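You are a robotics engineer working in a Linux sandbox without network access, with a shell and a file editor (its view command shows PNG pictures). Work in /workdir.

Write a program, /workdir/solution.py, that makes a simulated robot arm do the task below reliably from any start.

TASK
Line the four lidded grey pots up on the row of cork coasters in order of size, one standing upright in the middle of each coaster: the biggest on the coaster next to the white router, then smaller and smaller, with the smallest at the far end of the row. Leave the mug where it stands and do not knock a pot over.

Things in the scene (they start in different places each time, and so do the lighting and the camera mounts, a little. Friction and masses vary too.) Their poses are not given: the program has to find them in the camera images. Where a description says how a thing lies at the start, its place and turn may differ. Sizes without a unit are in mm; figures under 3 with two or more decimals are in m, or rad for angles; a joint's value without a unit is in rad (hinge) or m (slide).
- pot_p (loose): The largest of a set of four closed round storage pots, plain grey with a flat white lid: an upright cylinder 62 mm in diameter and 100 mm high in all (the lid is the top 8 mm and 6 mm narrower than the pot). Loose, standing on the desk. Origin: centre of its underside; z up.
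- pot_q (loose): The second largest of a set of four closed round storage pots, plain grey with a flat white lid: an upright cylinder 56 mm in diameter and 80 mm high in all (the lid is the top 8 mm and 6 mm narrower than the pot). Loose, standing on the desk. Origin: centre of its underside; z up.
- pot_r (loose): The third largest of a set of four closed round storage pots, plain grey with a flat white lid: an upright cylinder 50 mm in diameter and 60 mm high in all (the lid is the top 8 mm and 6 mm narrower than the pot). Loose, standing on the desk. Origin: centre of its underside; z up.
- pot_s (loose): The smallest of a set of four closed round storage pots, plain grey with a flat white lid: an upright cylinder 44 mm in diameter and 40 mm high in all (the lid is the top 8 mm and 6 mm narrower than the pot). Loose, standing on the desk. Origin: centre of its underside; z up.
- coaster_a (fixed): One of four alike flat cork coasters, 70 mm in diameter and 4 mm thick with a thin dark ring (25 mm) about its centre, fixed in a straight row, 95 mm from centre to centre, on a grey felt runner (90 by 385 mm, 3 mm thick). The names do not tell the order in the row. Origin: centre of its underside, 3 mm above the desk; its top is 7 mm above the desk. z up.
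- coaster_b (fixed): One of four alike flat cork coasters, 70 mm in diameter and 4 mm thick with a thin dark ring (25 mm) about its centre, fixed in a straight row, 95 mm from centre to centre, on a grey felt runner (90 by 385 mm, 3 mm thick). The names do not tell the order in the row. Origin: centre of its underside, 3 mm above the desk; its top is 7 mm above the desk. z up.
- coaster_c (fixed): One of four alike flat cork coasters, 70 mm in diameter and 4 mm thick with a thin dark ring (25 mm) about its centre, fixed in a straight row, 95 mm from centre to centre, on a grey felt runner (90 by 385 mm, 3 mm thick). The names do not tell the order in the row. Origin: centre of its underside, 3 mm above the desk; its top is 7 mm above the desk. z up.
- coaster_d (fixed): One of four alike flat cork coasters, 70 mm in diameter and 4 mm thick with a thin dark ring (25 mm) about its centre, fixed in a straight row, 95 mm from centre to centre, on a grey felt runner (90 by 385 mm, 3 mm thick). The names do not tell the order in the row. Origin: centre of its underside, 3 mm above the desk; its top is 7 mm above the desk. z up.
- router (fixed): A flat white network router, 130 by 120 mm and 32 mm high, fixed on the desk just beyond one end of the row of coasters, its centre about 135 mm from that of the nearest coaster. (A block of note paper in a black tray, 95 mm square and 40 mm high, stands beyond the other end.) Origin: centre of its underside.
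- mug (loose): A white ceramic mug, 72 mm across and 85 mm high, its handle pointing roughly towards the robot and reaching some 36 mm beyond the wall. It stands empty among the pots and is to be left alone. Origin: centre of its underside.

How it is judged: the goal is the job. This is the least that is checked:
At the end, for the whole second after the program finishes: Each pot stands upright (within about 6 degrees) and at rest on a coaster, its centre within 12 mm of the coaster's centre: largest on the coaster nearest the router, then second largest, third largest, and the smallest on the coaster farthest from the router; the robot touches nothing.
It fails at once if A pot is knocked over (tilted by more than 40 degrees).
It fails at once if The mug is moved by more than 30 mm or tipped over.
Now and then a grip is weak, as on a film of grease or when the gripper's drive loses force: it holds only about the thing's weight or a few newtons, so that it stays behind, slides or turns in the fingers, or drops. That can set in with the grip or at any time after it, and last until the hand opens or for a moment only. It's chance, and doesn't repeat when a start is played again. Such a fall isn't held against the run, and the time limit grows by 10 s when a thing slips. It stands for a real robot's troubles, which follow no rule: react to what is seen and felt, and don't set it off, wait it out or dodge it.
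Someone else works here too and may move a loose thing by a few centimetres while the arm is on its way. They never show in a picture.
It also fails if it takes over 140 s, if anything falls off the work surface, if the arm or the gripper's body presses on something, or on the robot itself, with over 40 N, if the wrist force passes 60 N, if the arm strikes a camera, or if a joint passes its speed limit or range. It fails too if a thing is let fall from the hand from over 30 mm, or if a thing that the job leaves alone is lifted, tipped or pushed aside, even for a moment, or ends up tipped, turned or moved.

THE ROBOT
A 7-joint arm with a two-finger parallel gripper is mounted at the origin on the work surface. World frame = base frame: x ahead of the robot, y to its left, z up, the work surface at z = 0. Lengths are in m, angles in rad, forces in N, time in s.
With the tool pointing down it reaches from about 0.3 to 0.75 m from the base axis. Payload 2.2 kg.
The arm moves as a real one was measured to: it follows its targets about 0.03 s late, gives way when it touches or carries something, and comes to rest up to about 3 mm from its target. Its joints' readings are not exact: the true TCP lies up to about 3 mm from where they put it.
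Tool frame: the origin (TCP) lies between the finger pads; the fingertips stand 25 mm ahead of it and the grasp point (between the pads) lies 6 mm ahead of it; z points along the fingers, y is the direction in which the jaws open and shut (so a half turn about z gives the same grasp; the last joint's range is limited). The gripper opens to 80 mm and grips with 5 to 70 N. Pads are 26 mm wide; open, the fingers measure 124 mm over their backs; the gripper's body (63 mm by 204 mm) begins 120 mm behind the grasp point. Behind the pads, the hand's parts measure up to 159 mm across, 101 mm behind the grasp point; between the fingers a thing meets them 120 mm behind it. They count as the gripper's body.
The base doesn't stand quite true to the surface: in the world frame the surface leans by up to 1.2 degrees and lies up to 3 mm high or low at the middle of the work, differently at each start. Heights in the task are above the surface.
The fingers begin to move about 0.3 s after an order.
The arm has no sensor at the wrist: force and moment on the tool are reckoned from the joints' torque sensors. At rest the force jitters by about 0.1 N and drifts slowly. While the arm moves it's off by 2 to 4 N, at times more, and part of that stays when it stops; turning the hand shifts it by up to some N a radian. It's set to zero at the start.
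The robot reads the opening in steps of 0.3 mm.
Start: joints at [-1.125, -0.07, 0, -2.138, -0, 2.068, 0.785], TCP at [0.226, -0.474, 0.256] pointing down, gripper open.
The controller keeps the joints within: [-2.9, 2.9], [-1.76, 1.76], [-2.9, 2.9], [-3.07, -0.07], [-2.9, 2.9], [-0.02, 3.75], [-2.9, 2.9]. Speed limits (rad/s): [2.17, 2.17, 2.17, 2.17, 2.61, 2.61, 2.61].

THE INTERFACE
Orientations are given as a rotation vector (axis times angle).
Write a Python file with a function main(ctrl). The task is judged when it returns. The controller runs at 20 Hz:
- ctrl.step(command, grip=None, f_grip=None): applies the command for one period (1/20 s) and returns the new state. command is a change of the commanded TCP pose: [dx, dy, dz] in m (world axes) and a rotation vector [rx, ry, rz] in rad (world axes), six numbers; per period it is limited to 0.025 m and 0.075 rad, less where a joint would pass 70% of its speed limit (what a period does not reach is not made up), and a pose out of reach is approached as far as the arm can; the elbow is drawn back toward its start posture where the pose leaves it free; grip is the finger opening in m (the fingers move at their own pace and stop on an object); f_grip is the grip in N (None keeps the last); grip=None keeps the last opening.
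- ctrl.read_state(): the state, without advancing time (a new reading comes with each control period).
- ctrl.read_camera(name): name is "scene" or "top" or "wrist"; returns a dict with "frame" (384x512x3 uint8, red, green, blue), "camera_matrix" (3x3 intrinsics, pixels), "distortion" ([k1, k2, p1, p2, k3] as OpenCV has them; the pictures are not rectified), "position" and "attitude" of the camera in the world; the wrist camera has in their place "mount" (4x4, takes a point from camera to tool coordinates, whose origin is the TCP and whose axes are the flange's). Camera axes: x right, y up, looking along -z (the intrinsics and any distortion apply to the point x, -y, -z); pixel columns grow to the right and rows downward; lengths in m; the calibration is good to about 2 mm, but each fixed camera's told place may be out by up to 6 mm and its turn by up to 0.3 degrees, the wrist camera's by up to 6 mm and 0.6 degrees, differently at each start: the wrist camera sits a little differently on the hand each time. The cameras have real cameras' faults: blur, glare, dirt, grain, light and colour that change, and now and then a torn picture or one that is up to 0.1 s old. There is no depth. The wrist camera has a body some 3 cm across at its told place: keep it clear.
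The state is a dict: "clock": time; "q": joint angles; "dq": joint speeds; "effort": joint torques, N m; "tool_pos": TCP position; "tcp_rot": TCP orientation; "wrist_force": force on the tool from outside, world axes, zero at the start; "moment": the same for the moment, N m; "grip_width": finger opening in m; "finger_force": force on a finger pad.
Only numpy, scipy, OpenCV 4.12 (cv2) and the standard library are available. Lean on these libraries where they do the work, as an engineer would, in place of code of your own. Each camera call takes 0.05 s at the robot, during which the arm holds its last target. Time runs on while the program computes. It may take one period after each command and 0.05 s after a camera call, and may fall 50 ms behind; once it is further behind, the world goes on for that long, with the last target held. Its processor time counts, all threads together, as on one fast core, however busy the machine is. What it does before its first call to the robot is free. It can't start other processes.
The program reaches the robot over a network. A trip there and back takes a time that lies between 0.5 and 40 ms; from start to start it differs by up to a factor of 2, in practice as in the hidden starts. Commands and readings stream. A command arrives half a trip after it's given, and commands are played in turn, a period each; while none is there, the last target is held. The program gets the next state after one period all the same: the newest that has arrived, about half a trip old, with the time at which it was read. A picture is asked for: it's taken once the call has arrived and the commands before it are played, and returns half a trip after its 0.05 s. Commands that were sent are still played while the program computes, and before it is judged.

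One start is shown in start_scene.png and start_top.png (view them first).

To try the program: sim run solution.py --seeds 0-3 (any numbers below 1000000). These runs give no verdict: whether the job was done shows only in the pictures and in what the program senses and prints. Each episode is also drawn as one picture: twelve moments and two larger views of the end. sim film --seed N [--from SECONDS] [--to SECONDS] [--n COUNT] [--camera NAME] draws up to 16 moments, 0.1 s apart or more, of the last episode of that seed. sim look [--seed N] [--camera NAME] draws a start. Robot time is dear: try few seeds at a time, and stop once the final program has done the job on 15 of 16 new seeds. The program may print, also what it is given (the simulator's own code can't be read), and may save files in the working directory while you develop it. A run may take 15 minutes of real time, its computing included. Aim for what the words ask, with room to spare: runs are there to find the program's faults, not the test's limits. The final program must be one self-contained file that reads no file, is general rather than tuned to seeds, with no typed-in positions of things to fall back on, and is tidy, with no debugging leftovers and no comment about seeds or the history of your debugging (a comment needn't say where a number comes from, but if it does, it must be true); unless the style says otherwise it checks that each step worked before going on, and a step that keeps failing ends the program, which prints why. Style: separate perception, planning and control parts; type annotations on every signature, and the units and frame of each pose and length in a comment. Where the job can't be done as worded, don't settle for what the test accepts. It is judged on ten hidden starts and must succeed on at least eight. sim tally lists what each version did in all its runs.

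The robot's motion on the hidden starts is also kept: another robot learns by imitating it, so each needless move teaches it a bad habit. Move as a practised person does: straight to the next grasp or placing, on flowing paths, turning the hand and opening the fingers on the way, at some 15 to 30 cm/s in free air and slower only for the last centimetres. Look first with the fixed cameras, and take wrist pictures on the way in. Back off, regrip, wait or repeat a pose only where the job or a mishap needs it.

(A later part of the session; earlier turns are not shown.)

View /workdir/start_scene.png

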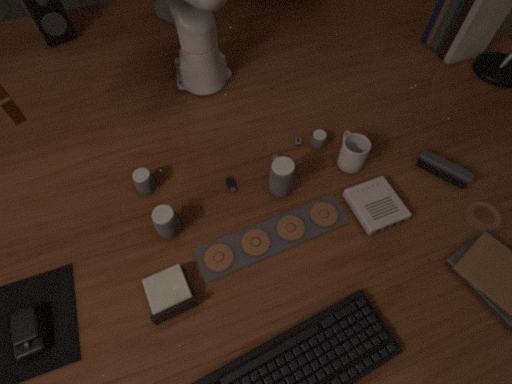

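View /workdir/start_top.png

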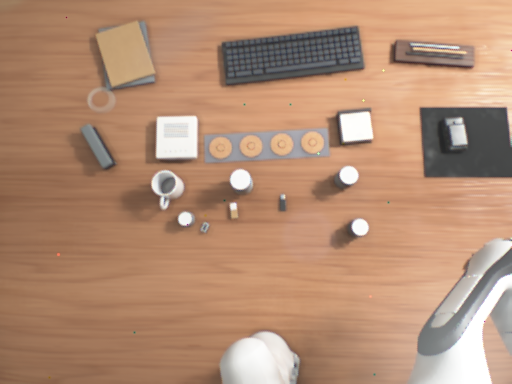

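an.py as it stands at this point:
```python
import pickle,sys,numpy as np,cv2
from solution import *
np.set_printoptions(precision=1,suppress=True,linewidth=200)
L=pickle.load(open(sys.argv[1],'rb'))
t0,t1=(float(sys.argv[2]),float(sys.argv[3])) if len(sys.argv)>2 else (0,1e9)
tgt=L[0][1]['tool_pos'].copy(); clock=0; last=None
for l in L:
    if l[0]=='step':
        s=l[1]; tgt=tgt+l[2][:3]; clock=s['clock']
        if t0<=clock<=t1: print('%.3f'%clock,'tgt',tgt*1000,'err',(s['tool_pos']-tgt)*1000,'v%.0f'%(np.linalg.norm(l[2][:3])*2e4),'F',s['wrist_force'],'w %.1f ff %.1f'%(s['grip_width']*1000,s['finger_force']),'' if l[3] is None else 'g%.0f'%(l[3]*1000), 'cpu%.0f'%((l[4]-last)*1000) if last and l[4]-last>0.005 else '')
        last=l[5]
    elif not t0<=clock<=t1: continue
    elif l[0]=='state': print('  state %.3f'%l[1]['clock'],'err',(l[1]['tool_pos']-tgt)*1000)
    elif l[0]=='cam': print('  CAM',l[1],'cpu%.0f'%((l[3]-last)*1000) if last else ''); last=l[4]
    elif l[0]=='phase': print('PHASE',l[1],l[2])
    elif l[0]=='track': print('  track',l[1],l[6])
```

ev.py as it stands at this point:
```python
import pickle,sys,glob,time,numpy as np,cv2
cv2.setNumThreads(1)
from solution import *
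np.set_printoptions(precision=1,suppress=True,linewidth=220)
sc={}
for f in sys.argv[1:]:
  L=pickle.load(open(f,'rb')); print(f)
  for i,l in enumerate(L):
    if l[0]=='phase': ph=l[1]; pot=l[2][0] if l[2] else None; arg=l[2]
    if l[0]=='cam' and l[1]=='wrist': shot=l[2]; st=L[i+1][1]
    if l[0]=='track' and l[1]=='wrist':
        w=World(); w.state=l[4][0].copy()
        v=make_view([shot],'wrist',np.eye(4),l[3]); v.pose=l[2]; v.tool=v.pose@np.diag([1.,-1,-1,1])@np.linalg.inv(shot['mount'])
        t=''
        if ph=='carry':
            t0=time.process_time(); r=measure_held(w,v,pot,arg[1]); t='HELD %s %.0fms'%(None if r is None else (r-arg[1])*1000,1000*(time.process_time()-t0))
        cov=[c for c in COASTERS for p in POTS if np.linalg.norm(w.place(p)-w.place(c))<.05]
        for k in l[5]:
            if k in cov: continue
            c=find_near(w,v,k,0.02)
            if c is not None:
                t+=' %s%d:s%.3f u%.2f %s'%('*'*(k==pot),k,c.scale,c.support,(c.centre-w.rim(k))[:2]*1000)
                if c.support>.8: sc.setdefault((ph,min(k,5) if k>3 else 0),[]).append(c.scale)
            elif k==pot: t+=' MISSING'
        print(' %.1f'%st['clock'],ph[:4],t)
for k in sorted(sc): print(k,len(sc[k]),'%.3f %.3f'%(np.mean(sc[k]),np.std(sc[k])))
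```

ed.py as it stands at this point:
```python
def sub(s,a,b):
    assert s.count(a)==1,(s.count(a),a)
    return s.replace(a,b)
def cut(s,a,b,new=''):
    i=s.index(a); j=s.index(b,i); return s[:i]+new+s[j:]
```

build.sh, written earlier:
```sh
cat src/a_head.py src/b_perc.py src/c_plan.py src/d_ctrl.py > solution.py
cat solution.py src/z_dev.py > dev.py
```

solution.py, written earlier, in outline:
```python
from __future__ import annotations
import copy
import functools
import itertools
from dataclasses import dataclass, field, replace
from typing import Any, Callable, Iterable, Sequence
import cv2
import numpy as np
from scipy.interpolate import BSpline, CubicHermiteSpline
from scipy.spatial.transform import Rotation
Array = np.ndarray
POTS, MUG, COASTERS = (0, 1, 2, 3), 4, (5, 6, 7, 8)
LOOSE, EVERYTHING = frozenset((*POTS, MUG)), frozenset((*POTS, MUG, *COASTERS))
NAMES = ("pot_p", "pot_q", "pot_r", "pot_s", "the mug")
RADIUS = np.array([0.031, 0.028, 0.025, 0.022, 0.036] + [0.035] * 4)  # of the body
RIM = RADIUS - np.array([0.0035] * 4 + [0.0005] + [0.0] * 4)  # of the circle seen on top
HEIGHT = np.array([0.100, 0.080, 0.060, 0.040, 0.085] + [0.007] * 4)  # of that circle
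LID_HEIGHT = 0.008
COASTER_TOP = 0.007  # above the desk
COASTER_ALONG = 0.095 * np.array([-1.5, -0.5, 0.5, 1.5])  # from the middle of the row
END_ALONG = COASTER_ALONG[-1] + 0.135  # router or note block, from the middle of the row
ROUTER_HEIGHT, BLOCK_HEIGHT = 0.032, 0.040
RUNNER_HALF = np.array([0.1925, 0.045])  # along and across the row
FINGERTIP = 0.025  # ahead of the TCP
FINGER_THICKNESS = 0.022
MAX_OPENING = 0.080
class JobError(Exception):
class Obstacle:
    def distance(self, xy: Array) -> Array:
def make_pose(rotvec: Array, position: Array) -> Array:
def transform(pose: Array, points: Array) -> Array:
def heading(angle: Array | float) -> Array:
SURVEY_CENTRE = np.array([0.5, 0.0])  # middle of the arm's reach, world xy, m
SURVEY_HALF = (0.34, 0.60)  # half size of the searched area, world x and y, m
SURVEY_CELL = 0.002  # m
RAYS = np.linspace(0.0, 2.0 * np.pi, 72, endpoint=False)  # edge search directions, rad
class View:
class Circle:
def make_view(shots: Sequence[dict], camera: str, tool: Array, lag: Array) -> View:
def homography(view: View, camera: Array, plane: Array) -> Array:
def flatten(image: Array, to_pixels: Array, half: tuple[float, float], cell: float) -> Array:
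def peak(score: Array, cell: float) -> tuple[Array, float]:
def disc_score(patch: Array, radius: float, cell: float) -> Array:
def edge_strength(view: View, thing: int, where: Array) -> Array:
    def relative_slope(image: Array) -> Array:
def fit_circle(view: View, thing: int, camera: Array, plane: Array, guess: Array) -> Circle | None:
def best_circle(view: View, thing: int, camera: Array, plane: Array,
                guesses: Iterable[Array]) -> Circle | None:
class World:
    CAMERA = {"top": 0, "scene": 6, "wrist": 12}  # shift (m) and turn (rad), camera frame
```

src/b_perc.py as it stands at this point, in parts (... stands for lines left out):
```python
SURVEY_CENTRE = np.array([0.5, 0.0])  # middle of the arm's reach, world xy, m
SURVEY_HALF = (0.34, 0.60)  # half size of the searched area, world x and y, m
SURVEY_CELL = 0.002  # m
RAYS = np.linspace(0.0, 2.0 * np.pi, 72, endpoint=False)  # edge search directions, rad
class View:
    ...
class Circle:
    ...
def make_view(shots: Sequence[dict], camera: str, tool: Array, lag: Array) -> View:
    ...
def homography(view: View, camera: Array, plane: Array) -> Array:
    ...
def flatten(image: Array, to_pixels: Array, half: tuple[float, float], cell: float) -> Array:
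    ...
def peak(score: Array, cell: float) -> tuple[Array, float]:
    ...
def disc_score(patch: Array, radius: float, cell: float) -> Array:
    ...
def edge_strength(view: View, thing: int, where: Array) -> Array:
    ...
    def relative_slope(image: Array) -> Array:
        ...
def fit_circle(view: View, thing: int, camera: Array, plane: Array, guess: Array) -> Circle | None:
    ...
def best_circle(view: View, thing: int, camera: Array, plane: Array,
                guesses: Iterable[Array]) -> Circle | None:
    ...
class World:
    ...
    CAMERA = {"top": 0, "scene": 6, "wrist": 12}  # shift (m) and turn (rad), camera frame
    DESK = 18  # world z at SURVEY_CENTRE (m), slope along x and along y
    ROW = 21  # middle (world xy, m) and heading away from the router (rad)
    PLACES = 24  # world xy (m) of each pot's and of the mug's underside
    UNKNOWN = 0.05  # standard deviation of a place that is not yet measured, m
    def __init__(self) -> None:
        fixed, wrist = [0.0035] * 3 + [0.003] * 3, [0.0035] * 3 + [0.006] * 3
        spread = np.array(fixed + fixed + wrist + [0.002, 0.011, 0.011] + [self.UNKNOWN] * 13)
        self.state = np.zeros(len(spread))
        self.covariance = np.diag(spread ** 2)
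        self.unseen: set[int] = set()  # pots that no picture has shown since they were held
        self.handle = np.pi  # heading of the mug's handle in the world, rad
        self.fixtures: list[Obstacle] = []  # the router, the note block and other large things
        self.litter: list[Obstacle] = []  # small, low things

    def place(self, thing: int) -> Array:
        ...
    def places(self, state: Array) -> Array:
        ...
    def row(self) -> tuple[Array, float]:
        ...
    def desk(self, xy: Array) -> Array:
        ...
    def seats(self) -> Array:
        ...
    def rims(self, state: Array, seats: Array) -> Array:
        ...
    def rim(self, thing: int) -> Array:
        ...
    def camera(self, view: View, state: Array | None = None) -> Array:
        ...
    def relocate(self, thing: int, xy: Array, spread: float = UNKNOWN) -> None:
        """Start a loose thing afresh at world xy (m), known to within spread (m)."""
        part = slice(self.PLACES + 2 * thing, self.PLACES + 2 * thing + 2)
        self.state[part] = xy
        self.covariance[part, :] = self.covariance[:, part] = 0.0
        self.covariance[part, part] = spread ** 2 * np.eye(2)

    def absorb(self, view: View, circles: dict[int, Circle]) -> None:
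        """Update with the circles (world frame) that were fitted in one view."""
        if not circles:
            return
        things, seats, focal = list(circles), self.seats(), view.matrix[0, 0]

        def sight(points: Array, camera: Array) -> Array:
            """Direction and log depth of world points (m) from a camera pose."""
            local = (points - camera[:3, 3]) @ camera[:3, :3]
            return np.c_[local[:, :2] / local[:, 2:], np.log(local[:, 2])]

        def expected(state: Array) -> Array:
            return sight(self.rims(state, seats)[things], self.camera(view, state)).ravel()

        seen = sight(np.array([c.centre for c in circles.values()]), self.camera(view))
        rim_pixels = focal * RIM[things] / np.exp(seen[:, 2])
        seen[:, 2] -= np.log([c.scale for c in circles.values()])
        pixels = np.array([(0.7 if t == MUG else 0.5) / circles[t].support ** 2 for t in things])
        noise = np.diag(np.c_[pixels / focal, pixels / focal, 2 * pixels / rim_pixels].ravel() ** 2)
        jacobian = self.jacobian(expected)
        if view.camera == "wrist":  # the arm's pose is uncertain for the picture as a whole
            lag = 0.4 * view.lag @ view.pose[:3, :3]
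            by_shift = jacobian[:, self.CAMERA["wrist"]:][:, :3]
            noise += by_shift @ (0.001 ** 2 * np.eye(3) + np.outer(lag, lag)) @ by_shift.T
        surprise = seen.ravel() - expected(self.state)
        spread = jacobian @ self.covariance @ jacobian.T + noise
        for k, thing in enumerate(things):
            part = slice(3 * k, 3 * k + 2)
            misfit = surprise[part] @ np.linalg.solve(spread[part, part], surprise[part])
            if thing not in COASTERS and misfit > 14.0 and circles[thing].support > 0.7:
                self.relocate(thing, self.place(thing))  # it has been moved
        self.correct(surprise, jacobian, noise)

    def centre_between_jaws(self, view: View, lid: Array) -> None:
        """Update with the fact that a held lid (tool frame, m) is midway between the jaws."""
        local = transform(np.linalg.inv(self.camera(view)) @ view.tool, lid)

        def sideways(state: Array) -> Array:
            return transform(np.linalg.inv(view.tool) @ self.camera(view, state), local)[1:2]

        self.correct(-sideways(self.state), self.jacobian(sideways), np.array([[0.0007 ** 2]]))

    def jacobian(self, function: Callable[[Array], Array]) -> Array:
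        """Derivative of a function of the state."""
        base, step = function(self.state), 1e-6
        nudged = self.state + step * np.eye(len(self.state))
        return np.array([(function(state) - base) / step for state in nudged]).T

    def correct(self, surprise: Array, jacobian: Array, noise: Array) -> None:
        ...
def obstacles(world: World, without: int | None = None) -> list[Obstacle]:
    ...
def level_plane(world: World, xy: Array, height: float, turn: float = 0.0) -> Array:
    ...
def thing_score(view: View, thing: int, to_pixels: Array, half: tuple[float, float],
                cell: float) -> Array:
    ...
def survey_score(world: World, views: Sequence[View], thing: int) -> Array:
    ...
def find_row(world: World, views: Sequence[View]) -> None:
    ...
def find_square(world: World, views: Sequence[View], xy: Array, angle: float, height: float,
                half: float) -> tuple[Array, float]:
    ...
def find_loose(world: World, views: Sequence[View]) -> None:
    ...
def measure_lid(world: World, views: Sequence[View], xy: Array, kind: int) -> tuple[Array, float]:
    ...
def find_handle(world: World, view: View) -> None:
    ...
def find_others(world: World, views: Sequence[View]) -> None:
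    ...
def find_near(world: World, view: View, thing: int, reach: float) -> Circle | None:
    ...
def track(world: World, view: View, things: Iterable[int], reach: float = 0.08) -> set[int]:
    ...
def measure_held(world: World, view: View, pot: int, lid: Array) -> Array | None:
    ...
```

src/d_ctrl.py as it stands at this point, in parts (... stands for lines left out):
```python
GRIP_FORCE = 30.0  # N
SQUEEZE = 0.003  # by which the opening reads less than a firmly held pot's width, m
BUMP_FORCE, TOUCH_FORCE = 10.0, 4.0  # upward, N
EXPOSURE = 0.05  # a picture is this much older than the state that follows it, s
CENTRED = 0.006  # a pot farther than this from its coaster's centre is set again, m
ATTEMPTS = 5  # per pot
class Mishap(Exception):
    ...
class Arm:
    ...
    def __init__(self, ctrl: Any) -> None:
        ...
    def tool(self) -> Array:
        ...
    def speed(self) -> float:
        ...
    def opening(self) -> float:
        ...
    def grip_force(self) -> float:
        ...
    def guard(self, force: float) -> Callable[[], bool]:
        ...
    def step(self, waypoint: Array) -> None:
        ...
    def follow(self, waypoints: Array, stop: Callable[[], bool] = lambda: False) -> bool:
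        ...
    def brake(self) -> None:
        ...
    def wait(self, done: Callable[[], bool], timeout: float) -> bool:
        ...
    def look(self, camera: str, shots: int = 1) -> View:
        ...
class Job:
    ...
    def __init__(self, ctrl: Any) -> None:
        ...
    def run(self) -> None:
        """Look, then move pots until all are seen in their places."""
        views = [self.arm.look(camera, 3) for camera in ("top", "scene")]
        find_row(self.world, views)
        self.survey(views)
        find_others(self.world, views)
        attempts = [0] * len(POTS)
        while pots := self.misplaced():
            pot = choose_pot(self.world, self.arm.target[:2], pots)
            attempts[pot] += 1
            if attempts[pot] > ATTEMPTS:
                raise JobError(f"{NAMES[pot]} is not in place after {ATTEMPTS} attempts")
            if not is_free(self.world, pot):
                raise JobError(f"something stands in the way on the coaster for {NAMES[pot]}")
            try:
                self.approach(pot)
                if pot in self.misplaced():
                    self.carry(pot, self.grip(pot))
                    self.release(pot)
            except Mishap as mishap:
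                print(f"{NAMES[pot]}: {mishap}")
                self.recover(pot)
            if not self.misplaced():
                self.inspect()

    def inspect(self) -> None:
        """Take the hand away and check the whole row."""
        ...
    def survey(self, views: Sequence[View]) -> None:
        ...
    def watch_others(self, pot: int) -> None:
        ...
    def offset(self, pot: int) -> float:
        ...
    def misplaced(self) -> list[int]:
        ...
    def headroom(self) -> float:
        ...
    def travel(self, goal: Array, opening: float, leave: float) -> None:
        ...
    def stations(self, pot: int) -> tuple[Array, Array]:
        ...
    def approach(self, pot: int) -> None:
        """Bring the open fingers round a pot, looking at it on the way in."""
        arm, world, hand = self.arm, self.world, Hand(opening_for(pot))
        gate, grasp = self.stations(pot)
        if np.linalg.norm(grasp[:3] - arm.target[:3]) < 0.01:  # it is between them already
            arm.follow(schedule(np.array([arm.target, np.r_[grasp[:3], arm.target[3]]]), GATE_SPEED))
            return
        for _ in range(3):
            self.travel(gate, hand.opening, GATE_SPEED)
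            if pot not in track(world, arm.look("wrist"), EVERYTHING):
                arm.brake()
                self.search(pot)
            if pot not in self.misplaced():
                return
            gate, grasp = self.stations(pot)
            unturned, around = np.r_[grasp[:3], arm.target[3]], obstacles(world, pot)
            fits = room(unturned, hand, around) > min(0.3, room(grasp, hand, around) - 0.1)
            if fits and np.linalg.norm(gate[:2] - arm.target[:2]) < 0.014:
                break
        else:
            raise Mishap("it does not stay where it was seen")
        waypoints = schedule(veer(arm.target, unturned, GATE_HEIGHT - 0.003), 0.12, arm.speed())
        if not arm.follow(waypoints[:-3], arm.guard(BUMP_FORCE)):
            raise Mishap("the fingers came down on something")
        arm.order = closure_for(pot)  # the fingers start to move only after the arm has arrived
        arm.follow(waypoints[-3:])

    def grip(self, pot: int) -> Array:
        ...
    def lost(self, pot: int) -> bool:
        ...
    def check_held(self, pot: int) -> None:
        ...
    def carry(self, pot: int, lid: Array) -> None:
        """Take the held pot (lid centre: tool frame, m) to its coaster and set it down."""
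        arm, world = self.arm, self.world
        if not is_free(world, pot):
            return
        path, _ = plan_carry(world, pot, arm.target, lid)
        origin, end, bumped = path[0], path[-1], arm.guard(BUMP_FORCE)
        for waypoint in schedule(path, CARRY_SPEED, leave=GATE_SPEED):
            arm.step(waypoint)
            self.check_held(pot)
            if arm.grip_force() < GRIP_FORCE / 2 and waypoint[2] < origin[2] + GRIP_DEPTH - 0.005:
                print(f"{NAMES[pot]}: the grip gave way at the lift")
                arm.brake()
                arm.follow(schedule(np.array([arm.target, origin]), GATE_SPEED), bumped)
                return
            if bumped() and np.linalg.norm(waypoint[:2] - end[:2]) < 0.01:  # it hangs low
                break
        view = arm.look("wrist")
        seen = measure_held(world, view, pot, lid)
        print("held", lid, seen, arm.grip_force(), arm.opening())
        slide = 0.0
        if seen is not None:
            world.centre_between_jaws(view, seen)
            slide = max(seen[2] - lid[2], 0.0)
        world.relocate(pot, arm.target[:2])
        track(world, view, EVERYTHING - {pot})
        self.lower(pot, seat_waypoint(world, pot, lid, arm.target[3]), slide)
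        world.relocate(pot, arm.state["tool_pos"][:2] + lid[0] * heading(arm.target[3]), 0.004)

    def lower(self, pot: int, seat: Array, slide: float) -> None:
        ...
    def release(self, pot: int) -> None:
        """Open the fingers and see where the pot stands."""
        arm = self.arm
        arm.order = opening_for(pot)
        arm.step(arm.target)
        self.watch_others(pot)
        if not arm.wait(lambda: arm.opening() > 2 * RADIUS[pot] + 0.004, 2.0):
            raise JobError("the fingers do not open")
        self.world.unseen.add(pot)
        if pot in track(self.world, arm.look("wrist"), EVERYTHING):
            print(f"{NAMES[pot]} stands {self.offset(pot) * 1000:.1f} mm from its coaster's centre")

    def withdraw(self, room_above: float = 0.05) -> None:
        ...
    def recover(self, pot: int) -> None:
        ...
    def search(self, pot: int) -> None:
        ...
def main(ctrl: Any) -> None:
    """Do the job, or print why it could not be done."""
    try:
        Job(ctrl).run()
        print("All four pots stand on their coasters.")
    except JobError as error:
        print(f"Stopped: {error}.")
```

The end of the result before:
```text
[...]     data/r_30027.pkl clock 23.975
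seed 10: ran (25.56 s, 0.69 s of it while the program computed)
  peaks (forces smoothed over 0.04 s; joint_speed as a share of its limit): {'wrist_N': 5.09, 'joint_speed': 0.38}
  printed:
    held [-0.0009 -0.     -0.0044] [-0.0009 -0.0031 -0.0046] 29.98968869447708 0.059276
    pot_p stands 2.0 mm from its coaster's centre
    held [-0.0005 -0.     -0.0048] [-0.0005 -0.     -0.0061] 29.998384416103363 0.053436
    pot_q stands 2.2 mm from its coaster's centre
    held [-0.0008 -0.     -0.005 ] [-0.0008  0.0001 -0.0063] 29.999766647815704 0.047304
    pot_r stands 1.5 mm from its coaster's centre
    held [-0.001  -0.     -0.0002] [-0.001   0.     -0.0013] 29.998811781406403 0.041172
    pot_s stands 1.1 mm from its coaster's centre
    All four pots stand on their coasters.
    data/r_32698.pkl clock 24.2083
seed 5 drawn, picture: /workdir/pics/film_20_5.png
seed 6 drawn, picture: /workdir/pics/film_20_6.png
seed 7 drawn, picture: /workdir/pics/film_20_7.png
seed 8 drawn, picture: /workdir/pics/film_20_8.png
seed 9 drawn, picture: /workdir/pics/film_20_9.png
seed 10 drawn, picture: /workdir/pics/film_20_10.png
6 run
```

```bash
cd /workdir; python3 an.py data/r_31411.pkl 1.6 6.2 | cut -c1-140; python3 ev.py data/r_31411.pkl | head -5; python3 zv.py data/r_31411.pkl; sim film --seed 8 --from 2 --to 5 --n 16 --camera wrist
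```

```bash
cd /workdir; cat > up.py <<'E'
import pickle,sys,numpy as np
from solution import *
for f,t in [('28124',8.1),('27498',9.7),('31411',2.3),('30027',14.3)]:
    L=pickle.load(open(f'data/r_{f}.pkl','rb')); w=World(); w.state=[l for l in L if l[0]=='phase'][0][4]
    S=[l[1] for l in L if l[0]=='step']; p=w.rim(0)
    print(f,p.round(3),[(round(s['clock'],2),int(1000*np.linalg.norm(s['tool_pos'][:2]-p[:2])),int(1000*(s['tool_pos'][2]-p[2]))) for s in S if abs(s['clock']-t)<.16], 'min before',min(np.linalg.norm(s['tool_pos']-p) for s in S if s['clock']<t-.1))
E
python3 up.py
```

View /workdir/data/wv.png

```text
1.625 tgt [ 298.  -362.9  225.5] err [-2.8 -6.   1.7] v271 F [ 0.4  2.6 -0.3] w 80.0 ff 0.0 g80 
1.675 tgt [ 305.3 -351.8  222.5] err [-3.1 -6.3  1.7] v271 F [-0.4 -0.2  1.8] w 80.0 ff 0.0 g80 
1.725 tgt [ 312.5 -340.7  219.5] err [-3.2 -6.4  1.8] v271 F [-0.2 -0.5  2. ] w 80.0 ff 0.0 g80 
1.775 tgt [ 319.7 -329.6  216.5] err [-3.2 -6.3  1.8] v271 F [ 0.3 -0.7  0.2] w 80.0 ff 0.0 g80 
1.825 tgt [ 327.  -318.5  213.5] err [-3.1 -6.2  1.7] v271 F [-0.9  0.5 -0.1] w 80.0 ff 0.0 g80 
1.875 tgt [ 334.2 -307.5  210.6] err [-3.  -6.   1.7] v271 F [ 1.1  0.9 -0.1] w 80.0 ff 0.0 g80 
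1.925 tgt [ 341.4 -296.4  207.6] err [-3.1 -5.9  1.7] v271 F [ 0.1  0.2 -0.5] w 80.0 ff 0.0 g80 
1.975 tgt [ 348.7 -285.3  204.6] err [-3.2 -5.9  1.7] v271 F [ 1.2  0.1 -0.2] w 80.0 ff 0.0 g80 
2.025 tgt [ 355.9 -274.2  201.6] err [-3.3 -6.   1.7] v271 F [ 1.2 -0.2 -0.2] w 80.0 ff 0.0 g80 
2.075 tgt [ 363.2 -263.1  198.6] err [-3.4 -6.   1.8] v271 F [ 0.2 -1.4  0.2] w 80.0 ff 0.0 g80 
2.125 tgt [ 370.4 -252.1  195.6] err [-3.7 -5.9  2.1] v271 F [ 1.5  0.8 -0.4] w 80.0 ff 0.0 g80 
2.175 tgt [ 377.6 -241.   192.6] err [-4.1 -5.7  2.5] v271 F [ 0.8 -0.2 -0.1] w 80.0 ff 0.0 g80 
2.225 tgt [ 384.9 -229.9  189.7] err [-4.4 -5.5  2.9] v271 F [ 0.3  0.6 -0.1] w 80.0 ff 0.0 g80 
2.275 tgt [ 392.1 -218.8  186.7] err [-4.5 -5.3  3. ] v271 F [ 1.1  0.8 -1.8] w 80.0 ff 0.0 g80 
2.325 tgt [ 399.3 -207.8  183.7] err [-4.5 -5.3  2.9] v271 F [ 0.6  0.  -0. ] w 80.0 ff 0.0 g80 
2.375 tgt [ 406.6 -196.7  180.7] err [-4.6 -5.4  2.5] v271 F [ 0.2 -0.8  0.4] w 80.0 ff 0.0 g80 
2.425 tgt [ 413.5 -186.1  177.8] err [-4.6 -5.1  2. ] v260 F [ 1.9  1.3 -0.5] w 80.0 ff 0.0 g80 
2.475 tgt [ 419.5 -177.   174.4] err [-3.9 -3.6  2.1] v228 F [0.8 0.4 0.6] w 80.0 ff 0.0 g80 
2.525 tgt [ 424.2 -169.7  170.1] err [-2.7 -1.4  3. ] v194 F [0.9 0.1 0.8] w 80.0 ff 0.0 g80 
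2.575 tgt [ 427.7 -164.3  165.1] err [-1.6  0.7  4.2] v162 F [0.5 1.5 1.7] w 80.0 ff 0.0 g80 
2.625 tgt [ 429.9 -161.   159.6] err [-0.7  1.9  5. ] v135 F [1.5 0.6 0.4] w 80.0 ff 0.0 g80 
2.675 tgt [ 430.8 -159.6  154.4] err [-0.   2.3  4.6] v109 F [ 1.  -0.5  1.2] w 80.0 ff 0.0 g80 
2.725 tgt [ 431.  -159.3  150.6] err [0.2 1.8 2.6] v76 F [1.7 1.  1.4] w 80.0 ff 0.0 g80 
  CAM wrist cpu0
  state 2.775 err [ 0.   0.6 -1.9]
  track wrist [0, 4, 5, 6, 7, 8]
2.825 tgt [ 430.6 -159.   146.4] err [-0.1 -1.1  0.2] v86 F [2.3 0.9 0.5] w 80.0 ff 0.0 g80 cpu50
2.875 tgt [ 429.7 -158.2  141.2] err [ 0.4 -2.3  3.9] v107 F [1.9 0.1 1.3] w 80.0 ff 0.0 g80 
2.925 tgt [ 428.5 -157.2  135.8] err [ 0.6 -2.1  6.2] v111 F [ 1.9 -0.5  1.1] w 80.0 ff 0.0 g80 
2.975 tgt [ 427.7 -156.5  130.4] err [-0.1 -0.6  6.5] v111 F [1.9 0.3 1.1] w 80.0 ff 0.0 g80 
3.025 tgt [ 427.6 -156.5  124.8] err [-1.2  1.1  5.4] v111 F [1.  0.1 0.6] w 80.0 ff 0.0 g80 
3.075 tgt [ 427.6 -156.5  119.2] err [-1.6  1.8  4.1] v111 F [-1.7  3.4  9.6] w 80.0 ff 5.5 g80 
PHASE recover (0,)
3.125 tgt [ 427.6 -156.5  119.2] err [ 0.3  1.1 -0.1] v0 F [2.2 1.7 0.6] w 80.0 ff 0.0 g80 
PHASE withdraw (0.025,)
3.175 tgt [ 427.6 -156.5  120. ] err [ 0.2  0.2 -3.2] v14 F [ 1.8  2.5 -0.5] w 80.0 ff 0.0 g80 
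3.225 tgt [ 427.6 -156.5  122.1] err [-0.  -0.9 -5. ] v43 F [ 1.7  1.2 -0.7] w 80.0 ff 0.0 g80 
3.275 tgt [ 427.6 -156.5  125.8] err [ 0.6 -1.7 -5.6] v72 F [ 1.9 -0.1 -1.7] w 80.0 ff 0.0 g80 
3.325 tgt [ 427.6 -156.5  130.8] err [ 1.2 -2.  -5.7] v101 F [ 2.7  0.6 -3.3] w 80.0 ff 0.0 g80 
3.375 tgt [ 427.6 -156.5  137.3] err [ 1.4 -1.9 -5.7] v129 F [-0.3  0.5 -2.1] w 80.0 ff 0.0 g80 
3.425 tgt [ 427.6 -156.5  143.7] err [ 1.3 -1.5 -4.8] v129 F [ 1.1  0.5 -2.1] w 80.0 ff 0.0 g80 
3.475 tgt [ 427.6 -156.5  148.8] err [ 1.1 -1.3 -2.4] v101 F [ 1.4  0.5 -1. ] w 80.0 ff 0.0 g80 
3.525 tgt [ 427.6 -156.5  152.4] err [ 0.8 -1.2  0.1] v72 F [3.1 1.  0.1] w 80.0 ff 0.0 g80 
3.575 tgt [ 427.6 -156.5  154.5] err [ 0.4 -1.1  1.7] v43 F [ 1.4 -0.5 -0.6] w 80.0 ff 0.0 g80 
3.625 tgt [ 427.6 -156.5  155.3] err [ 0.1 -1.1  2.2] v14 F [ 1.7  0.4 -1.6] w 80.0 ff 0.0 g80 
PHASE search (0,)
  CAM wrist cpu0
  state 3.683 err [-0.2 -0.9  1.6]
  track wrist [0, 4, 5, 6, 7, 8]
PHASE approach (0,)
3.925 tgt [ 427.7 -156.4  155. ] err [-0.5 -0.8  0.6] v7 F [ 2.6  1.4 -1.2] w 80.0 ff 0.0 g80 cpu205
3.975 tgt [ 428.  -156.   154.6] err [-0.7 -0.9  1. ] v12 F [ 2.5  1.  -1. ] w 80.0 ff 0.0 g80 
4.025 tgt [ 428.6 -155.5  154.2] err [-1.  -0.8  1.3] v17 F [ 1.9 -0.9 -1. ] w 80.0 ff 0.0 g80 
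4.075 tgt [ 429.3 -154.7  153.8] err [-1.2 -0.6  1.4] v23 F [-0.5 -0.7 -0.3] w 80.0 ff 0.0 g80 
4.125 tgt [ 430.3 -153.8  153.3] err [-1.5 -0.4  1.2] v29 F [ 1.  -0.1 -0.5] w 80.0 ff 0.0 g80 
4.175 tgt [ 431.4 -152.7  152.8] err [-1.6 -0.3  0.9] v33 F [-0.1  0.3 -1.2] w 80.0 ff 0.0 g80 
4.225 tgt [ 432.3 -151.8  152.3] err [-1.4  0.1  0.7] v28 F [1.  1.3 0.3] w 80.0 ff 0.0 g80 
4.275 tgt [ 433.  -151.1  151.8] err [-1.   0.3  0.6] v22 F [2.6 1.3 0.1] w 80.0 ff 0.0 g80 
4.325 tgt [ 433.5 -150.6  151.1] err [-0.7  0.4  0.9] v20 F [2.4 0.1 0.7] w 80.0 ff 0.0 g80 
  CAM wrist cpu0
  state 4.375 err [-0.3  0.5  0.4]
  track wrist [0, 4, 5, 6, 7, 8]
4.425 tgt [ 433.5 -150.6  149.4] err [-0.4  0.2  1.7] v34 F [2.1 0.5 1.1] w 80.0 ff 0.0 g80 cpu46
4.475 tgt [ 433.5 -150.6  146.2] err [-0.5 -0.2  3.9] v64 F [2.1 0.3 1.4] w 80.0 ff 0.0 g80 
4.525 tgt [ 433.3 -150.6  141.5] err [-0.5 -0.4  6. ] v94 F [2.2 0.4 2. ] w 80.0 ff 0.0 g80 
4.575 tgt [ 433.2 -150.7  136. ] err [-0.7 -0.2  6.7] v110 F [0.8 1.5 3.1] w 80.0 ff 0.0 g80 
4.625 tgt [ 433.1 -150.7  130.4] err [-0.9  0.1  5.7] v112 F [1.6 0.4 1.6] w 80.0 ff 0.0 g80 
4.675 tgt [ 433.1 -150.7  124.8] err [-1.1  0.3  4. ] v112 F [2.2 1.1 1.5] w 80.0 ff 0.0 g80 
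4.725 tgt [ 433.1 -150.7  119.2] err [-1.1  0.2  2.8] v112 F [ 1.8  2.1 -0.4] w 80.0 ff 0.0 g80 
4.775 tgt [ 433.1 -150.7  113.6] err [-0.9  0.   2.5] v112 F [1.7 1.1 0.1] w 80.0 ff 0.0 g80 
4.825 tgt [ 433.1 -150.7  108. ] err [-0.7 -0.2  3. ] v112 F [ 2.1  1.7 -0.6] w 80.0 ff 0.0 g80 
4.875 tgt [ 433.1 -150.7  102.9] err [-0.6 -0.2  3.3] v102 F [3.  0.4 0.3] w 80.0 ff 0.0 g80 
4.925 tgt [ 433.1 -150.7   99.1] err [-0.6 -0.1  2.5] v76 F [1.9 1.  1.5] w 80.0 ff 0.0 g42 
4.975 tgt [ 433.1 -150.7   96.8] err [-0.6 -0.1  0.9] v46 F [0.8 1.1 0.6] w 80.0 ff 0.0 g42 
5.025 tgt [ 433.1 -150.7   96.1] err [-0.5 -0.2 -0.9] v15 F [1.6 0.7 0.5] w 80.0 ff 0.0 g42 
PHASE grip (0,)
5.075 tgt [ 433.1 -150.7   96.1] err [-0.2 -0.3 -1.5] v0 F [1.7 0.9 0.8] w 80.0 ff 0.0 g42 
  CAM wrist cpu0
  state 5.133 err [ 0.2 -0.5 -1. ]
  track wrist [0, 4, 7, 8]
  CAM scene cpu50
  state 5.183 err [ 0.5 -0.6 -0.3]
  track scene [1, 2, 3, 4]
  CAM top cpu19
  state 5.242 err [ 0.7 -0.6 -0. ]
  track top [1, 2, 3, 4]
5.292 tgt [ 433.1 -150.7   96.1] err [ 0.6 -0.6 -0. ] v0 F [2.3 1.  0.8] w 72.4 ff 0.0 g42 cpu24
5.342 tgt [ 433.1 -150.7   96.1] err [ 0.6 -0.6 -0. ] v0 F [2.1 0.5 0.9] w 67.5 ff 0.0 g42 
5.392 tgt [ 433.1 -150.7   96.1] err [ 0.5 -0.7 -0. ] v0 F [1.7 0.6 0.6] w 62.8 ff 0.0 g42 
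5.442 tgt [ 433.1 -150.7   96.1] err [ 0.5 -0.7 -0. ] v0 F [1.8 0.3 1.2] w 59.3 ff 30.0 g42 
PHASE carry (0, array([-0., -0., -0.]))
5.492 tgt [ 433.1 -150.7   96.9] err [ 0.5 -0.7 -0.9] v17 F [2.3 0.5 0.6] w 59.3 ff 30.0 g42 cpu6
5.542 tgt [ 433.1 -150.7   99.4] err [ 0.4 -0.7 -3.2] v51 F [ 2.3  0.6 -2. ] w 59.3 ff 30.0 g42 
5.592 tgt [ 433.1 -150.7  103.7] err [ 0.1 -0.6 -6.1] v84 F [ 2.2  1.4 -4.9] w 59.3 ff 30.0 g42 
5.642 tgt [ 433.1 -150.7  109.6] err [ 0.2 -0.9 -8.4] v118 F [ 2.7  0.7 -5.1] w 59.3 ff 30.0 g42 
5.692 tgt [ 433.1 -150.7  116.3] err [ 0.6 -1.4 -8.7] v135 F [ 2.7  0.1 -7.1] w 59.3 ff 30.0 g42 
5.742 tgt [ 433.9 -150.4  121.6] err [ 0.2 -2.1 -5.6] v106 F [ 1.5 -0.2 -3.7] w 59.3 ff 30.0 g42 
5.792 tgt [ 437.2 -149.4  125.3] err [-2.3 -2.8 -1.4] v102 F [ 2.6 -0.5 -2.1] w 59.3 ff 30.0 g42 
5.842 tgt [ 442.7 -147.6  128.4] err [-5.3 -3.1  1.2] v132 F [-0.2 -0.5 -2.4] w 59.3 ff 30.0 g42 
5.892 tgt [ 450.2 -145.2  130.9] err [-7.8 -3.1  1.9] v165 F [-1.4  0.1 -1.6] w 59.3 ff 30.0 g42 
5.942 tgt [ 459.5 -142.2  132.8] err [-9.3 -2.8  1.2] v198 F [-0.1 -0.6  0.2] w 59.3 ff 30.0 g42 
5.992 tgt [ 469.5 -138.9  134.2] err [-9.1 -2.   0.1] v214 F [-2.1 -0.7 -2.8] w 59.3 ff 30.0 g42 
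6.042 tgt [ 479.7 -135.6  135.1] err [-7.6 -1.2 -0.9] v214 F [ 0.4 -1.9 -4. ] w 59.3 ff 30.0 g42 
6.092 tgt [ 489.8 -132.3  135.6] err [-6.2 -0.8 -1.4] v214 F [ 1.9 -0.1 -2.2] w 59.3 ff 30.0 g42 
6.142 tgt [ 500.  -129.   135.9] err [-5.6 -0.9 -1.5] v214 F [ 2.4 -1.  -3.1] w 59.3 ff 30.0 g42 
6.192 tgt [ 510.1 -125.8  136.1] err [-5.8 -1.3 -1.3] v214 F [ 0.6 -0.2 -3.5] w 59.3 ff 30.0 g42 
data/r_31411.pkl
 2.8 appr  *0:s1.011 u0.91 [ 4.2 18.7] 4:s1.003 u1.00 [-5.6  5.3] 5:s1.035 u0.60 [-6.1  3.7] 6:s0.989 u0.94 [-5.1  3.9] 7:s0.984 u1.00 [-5.9  3.4] 8:s0.991 u1.00 [-6.6  3.5]
 3.7 sear  *0:s1.004 u0.93 [6.1 6.2] 4:s0.992 u1.00 [1.4 2. ] 5:s1.032 u0.63 [-1.6  0.8] 6:s0.990 u0.93 [-0.3  1. ] 7:s0.988 u1.00 [-0.6  0.3] 8:s0.991 u1.00 [-0.7  0.6]
 4.4 appr  *0:s1.007 u0.93 [0.2 0.8] 4:s1.003 u1.00 [1.5 0.7] 5:s0.988 u0.87 [-1.9  3.1] 6:s0.996 u0.96 [-1.1  2.3] 7:s0.992 u1.00 [-0.6  2.1] 8:s1.000 u1.00 [-0.   2.3]
 5.1 grip  *0:s1.005 u0.90 [0.2 0.7] 4:s1.004 u0.69 [-0.2 -0.1] 7:s0.996 u0.99 [ 0.9 -0.1] 8:s1.001 u0.75 [ 1.1 -0. ]
picture: /workdir/pics/part_0_8.png
Traceback (most recent call last):
  File "/workdir/zv.py", line 17, in <module>
    c=fit_circle(v,v.white,cam,pl,g,RIM[pot])
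TypeError: fit_circle() takes 5 positional arguments but 6 were given
```

```text
28124 [0.414 0.188 0.103] [(7.97, 202, 12), (8.02, 192, 12), (8.07, 183, 12), (8.12, 173, 11), (8.17, 164, 11), (8.22, 156, 11)] min before 0.20326507424863957
27498 [0.458 0.14  0.099] [(9.57, 298, 14), (9.62, 293, 16), (9.67, 286, 16), (9.72, 278, 15), (9.77, 270, 14), (9.82, 264, 14)] min before 0.29897768288369003
31411 [ 0.431 -0.159  0.101] [(2.17, 104, 94), (2.23, 91, 91), (2.27, 78, 89), (2.33, 64, 85), (2.38, 51, 82), (2.42, 38, 79)] min before 0.14097608115694213
30027 [0.455 0.147 0.101] [(14.15, 164, 47), (14.2, 161, 44), (14.25, 160, 39), (14.3, 160, 34), (14.4, 160, 27), (14.45, 160, 25)] min before 0.1680218313201328
```

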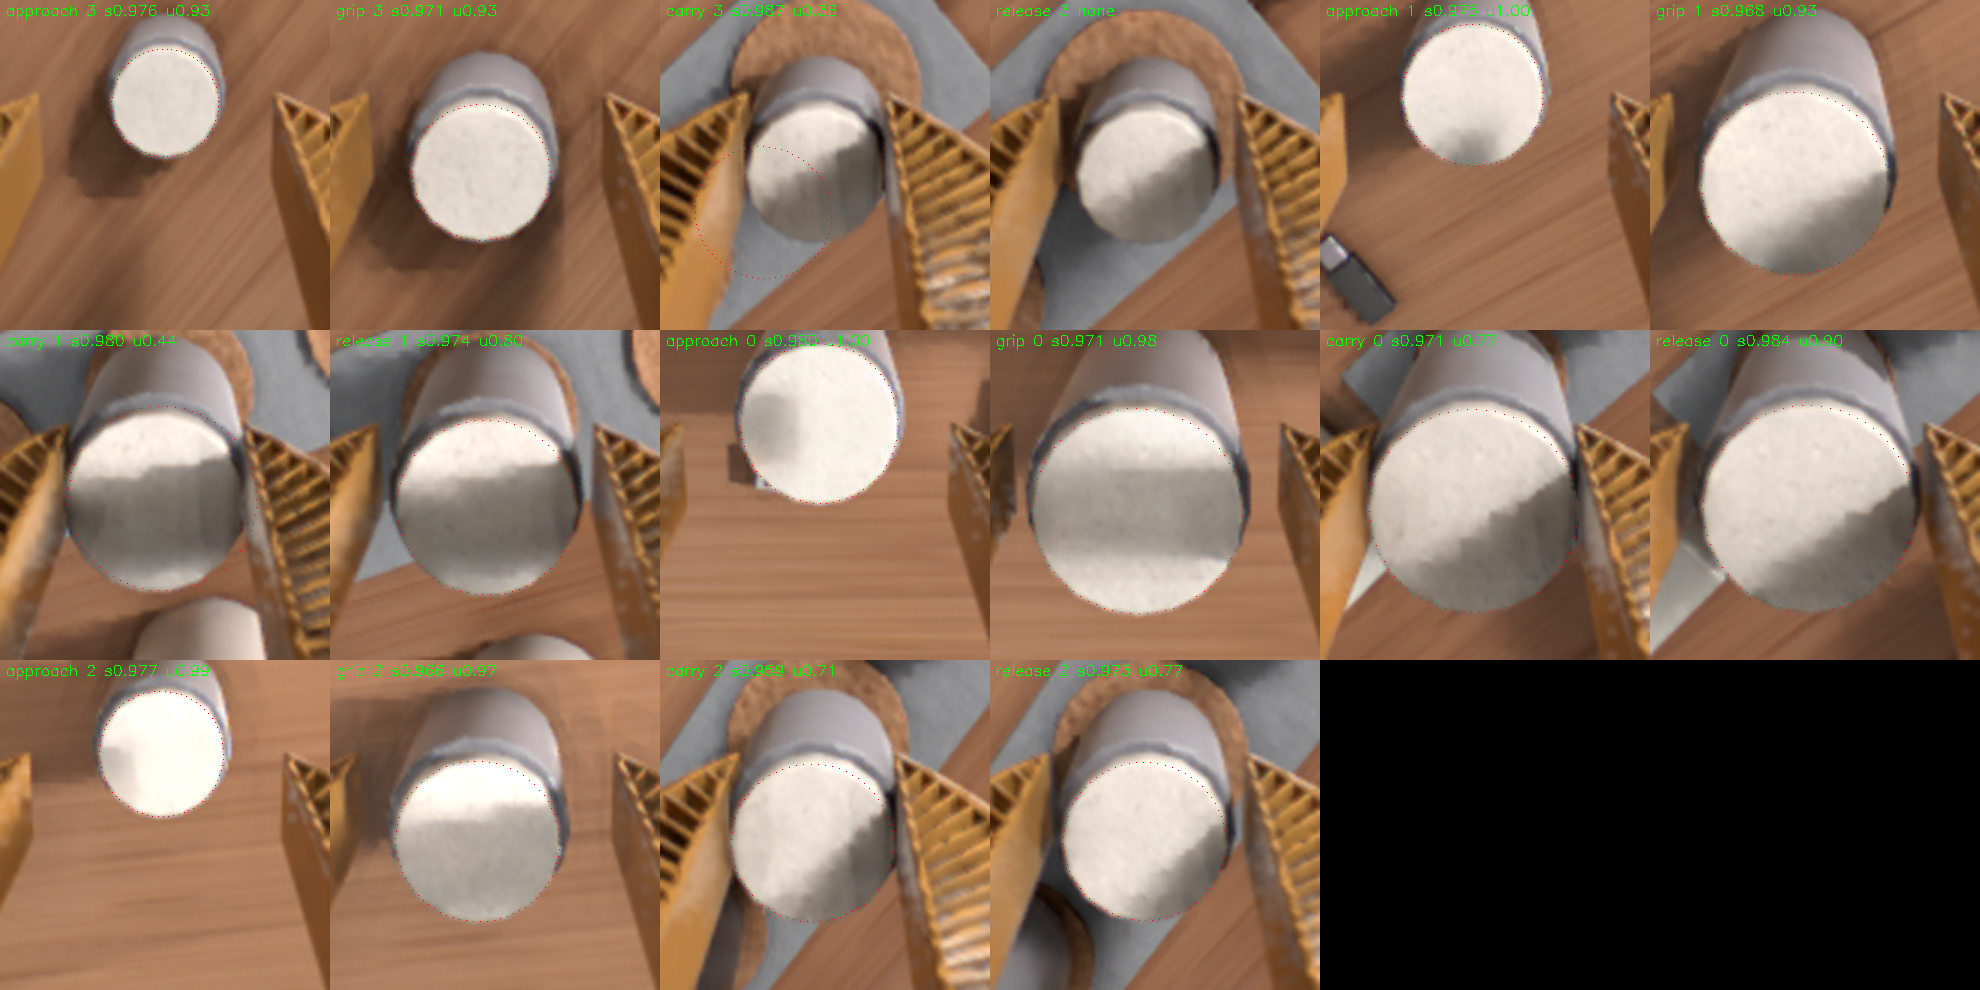

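```bash
cd /workdir; python3 - <<'E'
from ed import *
s=open('src/b_perc.py').read()
s=cut(s,"        spread = jacobian @ self.covariance @ jacobian.T + noise\n","        self.correct(surprise, jacobian, noise)",'''        inverse = np.linalg.inv(jacobian @ self.covariance @ jacobian.T + noise)
        pull = inverse @ surprise
        for k, thing in enumerate(things):
            part = slice(3 * k, 3 * k + 2)
            misfit = pull[part] @ np.linalg.solve(inverse[part, part], pull[part])  # given the rest
            if thing in LOOSE and misfit > 12.0 and circles[thing].support > 0.7:
                self.relocate(thing, self.place(thing))  # it has been moved
''')
s=sub(s,"    def absorb(",'''    def loosen(self, thing: int, spread: float) -> None:
        """Allow that a loose thing has shifted by about spread (m)."""
        part = slice(self.PLACES + 2 * thing, self.PLACES + 2 * thing + 2)
        self.covariance[part, part] += spread ** 2 * np.eye(2)

    def absorb(''')
s=sub(s,"        self.handle = ","        self.wrist_checked = False  # whether a held lid has shown how the wrist camera sits\n        self.handle = ")
s=sub(s,"np.array([[0.0007 ** 2]]))\n","np.array([[0.0007 ** 2]]))\n        self.wrist_checked = True\n")
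open('src/b_perc.py','w').write(s)
s=open('src/d_ctrl.py').read()
s=sub(s,"""            self.travel(gate, hand.opening, GATE_SPEED)
""","""            self.travel(gate, hand.opening, GATE_SPEED)
            world.loosen(pot, 0.005)
            if not world.wrist_checked:  # alone it cannot tell a moved pot from its own error
                track(world, arm.look("scene"), {pot})
""")
s=sub(s,"""        if pot in track(self.world, arm.look("wrist"), EVERYTHING):
            print(f"{NAMES[pot]} stands {self.offset(pot) * 1000:.1f} mm from its coaster's centre")
""","""        track(self.world, arm.look("wrist"), EVERYTHING)
""")
s=sub(s,"""                self.inspect()
""","""                self.inspect()
        for pot in POTS:
            print(f"{NAMES[pot]} stands {self.offset(pot) * 1000:.1f} mm from its coaster's centre")
""")
s=sub(s,'''        print("All four pots stand on their coasters.")\n''','')
s=sub(s,'''        print("held", lid, seen, arm.grip_force(), arm.opening())\n''','')
open('src/d_ctrl.py','w').write(s)
E
sh build.sh
cat > rp.py <<'E'
# offline: replay all logged pictures through the present filter; report the target's shift at gate pictures and any jumps
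import pickle,sys,numpy as np
from solution import *
np.set_printoptions(precision=1,suppress=True,linewidth=200)
rng=np.random.default_rng(1); E=[]
for f in sys.argv[1:]:
  L=pickle.load(open(f,'rb')); first=True
  for i,l in enumerate(L):
    if l[0]=='phase': ph=l[1]; pot=l[2][0] if l[2] else None
    if l[0]=='cam': shot=l[2]
    if l[0]=='track' and i>14:
        v=make_view([shot],l[1],np.eye(4),l[3]); v.pose=l[2]
        def fresh():
            w=World(); w.state=l[4][0].copy(); w.covariance=l[4][1].copy(); return w
        w=fresh(); b=w.places(w.state)
        gate=ph=='approach' and l[1]=='wrist'
        if gate: w.loosen(pot,.005)
        track(w,v,l[5]); d=w.places(w.state)-b; d=np.linalg.norm(d[:5]-d[6],axis=1)
        if d.max()>.0045: print(f,i,l[1],ph,pot,d*1000)
        if gate:
            truth=w.place(pot)
            for r in range(6):
                w=fresh(); w.state[24+2*pot:26+2*pot]+=rng.uniform(.005,.04)*heading(rng.uniform(0,7)); w.loosen(pot,.005); track(w,v,l[5])
                E.append((first,np.linalg.norm(w.place(pot)-truth)*1000))
            first=False
E=np.array(E)
for k in (1,0): print('first' if k else 'later',np.percentile(E[E[:,0]==k,1],[50,90,99,100]))
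E
python3 rp.py data/r_*.pkl; python3 an.py data/r_31411.pkl | grep -A48 -m1 'PHASE carry (2' | cut -c1-130
```

```text
data/r_27498.pkl 263 top release 1 [25.1  0.   0.   0.   0. ]
data/r_28124.pkl 208 scene grip 3 [20.1  0.1  0.5  0.1  0.1]
data/r_28436.pkl 78 top grip 1 [0.7 0.4 0.4 4.5 0.5]
data/r_30027.pkl 339 scene grip 1 [21.7  0.   0.2  0.8  0.1]
data/r_31411.pkl 50 wrist approach 0 [5.5 0.2 0.1 0.2 0.6]
data/r_31411.pkl 73 wrist search 0 [8.2 0.1 0.2 0.3 0.8]
first [ 1.6 13.1 17.8 18.3]
later [ 0.6  4.6 13.3 14.4]
PHASE carry (2, array([-0., -0., -0.]))
17.242 tgt [379.  225.3  56. ] err [ 0.5 -0.8 -0.8] v17 F [ 4.3  1.5 -0.5] w 47.3 ff 30.0 g30 
17.292 tgt [379.  225.3  58.6] err [ 0.5 -0.9 -3.1] v52 F [ 4.5  1.3 -2.2] w 47.3 ff 30.0 g30 
17.342 tgt [379.  225.3  62.9] err [ 0.5 -1.1 -5.8] v86 F [ 5.   1.3 -3.5] w 47.3 ff 30.0 g30 
17.392 tgt [379.  225.3  68.9] err [ 0.9 -1.3 -7.9] v121 F [ 4.8  1.2 -5.7] w 47.6 ff 12.2 g30 
17.442 tgt [379.  225.3  71.9] err [ 1.4 -1.3 -4.7] v60 F [ 3.8  1.9 -2.7] w 47.9 ff 9.2 g30 
17.492 tgt [379.  225.3  71.9] err [ 1.4 -1.3  1.1] v0 F [4.2 2.  0.4] w 45.6 ff 30.0 g30 
17.542 tgt [379.  225.3  71.2] err [ 0.8 -1.3  4.7] v15 F [4.1 2.5 0.3] w 45.6 ff 30.0 g30 
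17.592 tgt [379.  225.3  69. ] err [-0.  -1.3  5.9] v43 F [ 4.   2.5 -0.3] w 45.6 ff 30.0 g30 
17.642 tgt [379.  225.3  66.3] err [-1.1 -1.8  5. ] v54 F [ 3.2  1.5 -0.3] w 45.6 ff 30.0 g30 
17.692 tgt [379.  225.3  63.5] err [-1.5 -2.   2.9] v55 F [ 3.3  2.4 -1.2] w 45.6 ff 30.0 g30 
17.742 tgt [379.  225.3  60.7] err [-1.2 -1.9  1.2] v55 F [ 3.8  2.7 -2.4] w 45.6 ff 30.0 g30 
17.792 tgt [379.  225.3  58. ] err [ 0.2 -1.3  2.6] v54 F [2.7 0.2 5.1] w 45.6 ff 30.0 g30 
17.842 tgt [379.  225.3  55.9] err [ 0.9 -0.9  4.8] v43 F [ 2.1 -1.3 10. ] w 45.6 ff 30.0 g30 
17.892 tgt [379.  225.3  55.1] err [ 0.9 -0.9  5.5] v15 F [ 2.2 -1.2 10.8] w 45.6 ff 30.0 g30 
PHASE release (2,)
17.942 tgt [379.  225.3  55.1] err [ 0.9 -0.9  5.5] v0 F [ 2.3 -1.  11.1] w 45.6 ff 30.0 g76 
  CAM scene cpu0
  state 18.000 err [ 0.9 -0.9  5.5]
  track scene [0, 1, 4]
  CAM top cpu23
  state 18.050 err [ 0.9 -0.9  5.5]
  track top [0, 1, 4]
18.100 tgt [379.  225.3  55.1] err [ 0.9 -0.9  5.5] v0 F [ 2.2 -1.  11. ] w 45.6 ff 30.0 g76 cpu24
18.150 tgt [379.  225.3  55.1] err [ 0.9 -0.9  5.5] v0 F [ 2.2 -0.8 11.3] w 45.6 ff 30.0 g76 
18.200 tgt [379.  225.3  55.1] err [ 0.9 -0.9  5.5] v0 F [ 2.1 -0.8 11.3] w 45.8 ff 25.4 g76 
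18.250 tgt [379.  225.3  55.1] err [ 0.9 -0.9  5.4] v0 F [ 3.7 -0.5  6.7] w 48.5 ff 3.6 g76 
18.300 tgt [379.  225.3  55.1] err [ 0.3 -1.   4.1] v0 F [5.5 1.5 0.2] w 52.6 ff 0.0 g76 
18.350 tgt [379.  225.3  55.1] err [-0.6 -1.4  1.7] v0 F [ 5.   2.1 -0.8] w 57.2 ff 0.0 g76 
  CAM wrist cpu0
  state 18.400 err [-0.8 -1.4 -0.2]
  track wrist [2, 3]
PHASE approach (2,)
18.450 tgt [379.2 225.2  55.3] err [-0.6 -1.1 -0.8] v6 F [ 5.7  1.8 -0.7] w 67.2 ff 0.0 g76 cpu39
18.500 tgt [379.4 225.1  55.5] err [-0.3 -1.  -0.7] v6 F [5.3 1.6 0.1] w 72.1 ff 0.0 g76 
PHASE grip (2,)
18.550 tgt [379.4 225.1  55.5] err [ 0.2 -0.9 -0.3] v0 F [5.2 1.5 0.2] w 74.8 ff 0.0 g30 
  CAM wrist cpu0
  state 18.608 err [ 0.4 -0.9 -0.1]
  track wrist [2, 3]
  CAM scene cpu19
  state 18.658 err [ 0.3 -0.9 -0.1]
  track scene [0, 1, 4]
  CAM top cpu19
  state 18.717 err [ 0.3 -0.8 -0.1]
  track top [0, 1, 4]
18.767 tgt [379.4 225.1  55.5] err [ 0.3 -0.8 -0.1] v0 F [ 4.9  1.5 -1. ] w 75.9 ff 0.0 g30 cpu24
18.817 tgt [379.4 225.1  55.5] err [ 0.3 -0.8 -0.1] v0 F [ 4.9  1.6 -0.7] w 75.6 ff 0.0 g30 
18.867 tgt [379.4 225.1  55.5] err [ 0.3 -0.9 -0.1] v0 F [ 4.5  1.8 -0.7] w 72.7 ff 0.0 g30 
Traceback (most recent call last):
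  File "/workdir/an.py", line 10, in <module>
    if t0<=clock<=t1: print('%.3f'%clock,'tgt',tgt*1000,'err',(s['tool_pos']-tgt)*1000,'v%.0f'%(np.linalg.norm(l[2][:3])*2e4),'F',s['wrist_force'],'w %.1f ff %.1f'%(s['grip_width']*1000,s['finger_force']),'' if l[3] is None else 'g%.0f'%(l[3]*1000), 'cpu%.0f'%((l[4]-last)*1000) if last and l[4]-last>0.005 else '')
                      ~~~~~^^^^^^^^^^^^^^^^^^^^^^^^^^^^^^^^^^^^^^^^^^^^^^^^^^^^^^^^^^^^^^^^^^^^^^^^^^^^^^^^^^^^^^^^^^^^^^^^^^^^^^^^^^^^^^^^^^^^^^^^^^^^^^^^^^^^^^^^^^^^^^^^^^^^^^^^^^^^^^^^^^^^^^^^^^^^^^^^^^^^^^^^^^^^^^^^^^^^^^^^^^^^^^^^^^^^^^^^^^^^^^^^^^^^^^^^^^^^^^^^^^^^^^^^^^^^^^^^^^^^^^^^^^^^^^^^^^^^^^^^^^^^^^^^
BrokenPipeError: [Errno 32] Broken pipe
```

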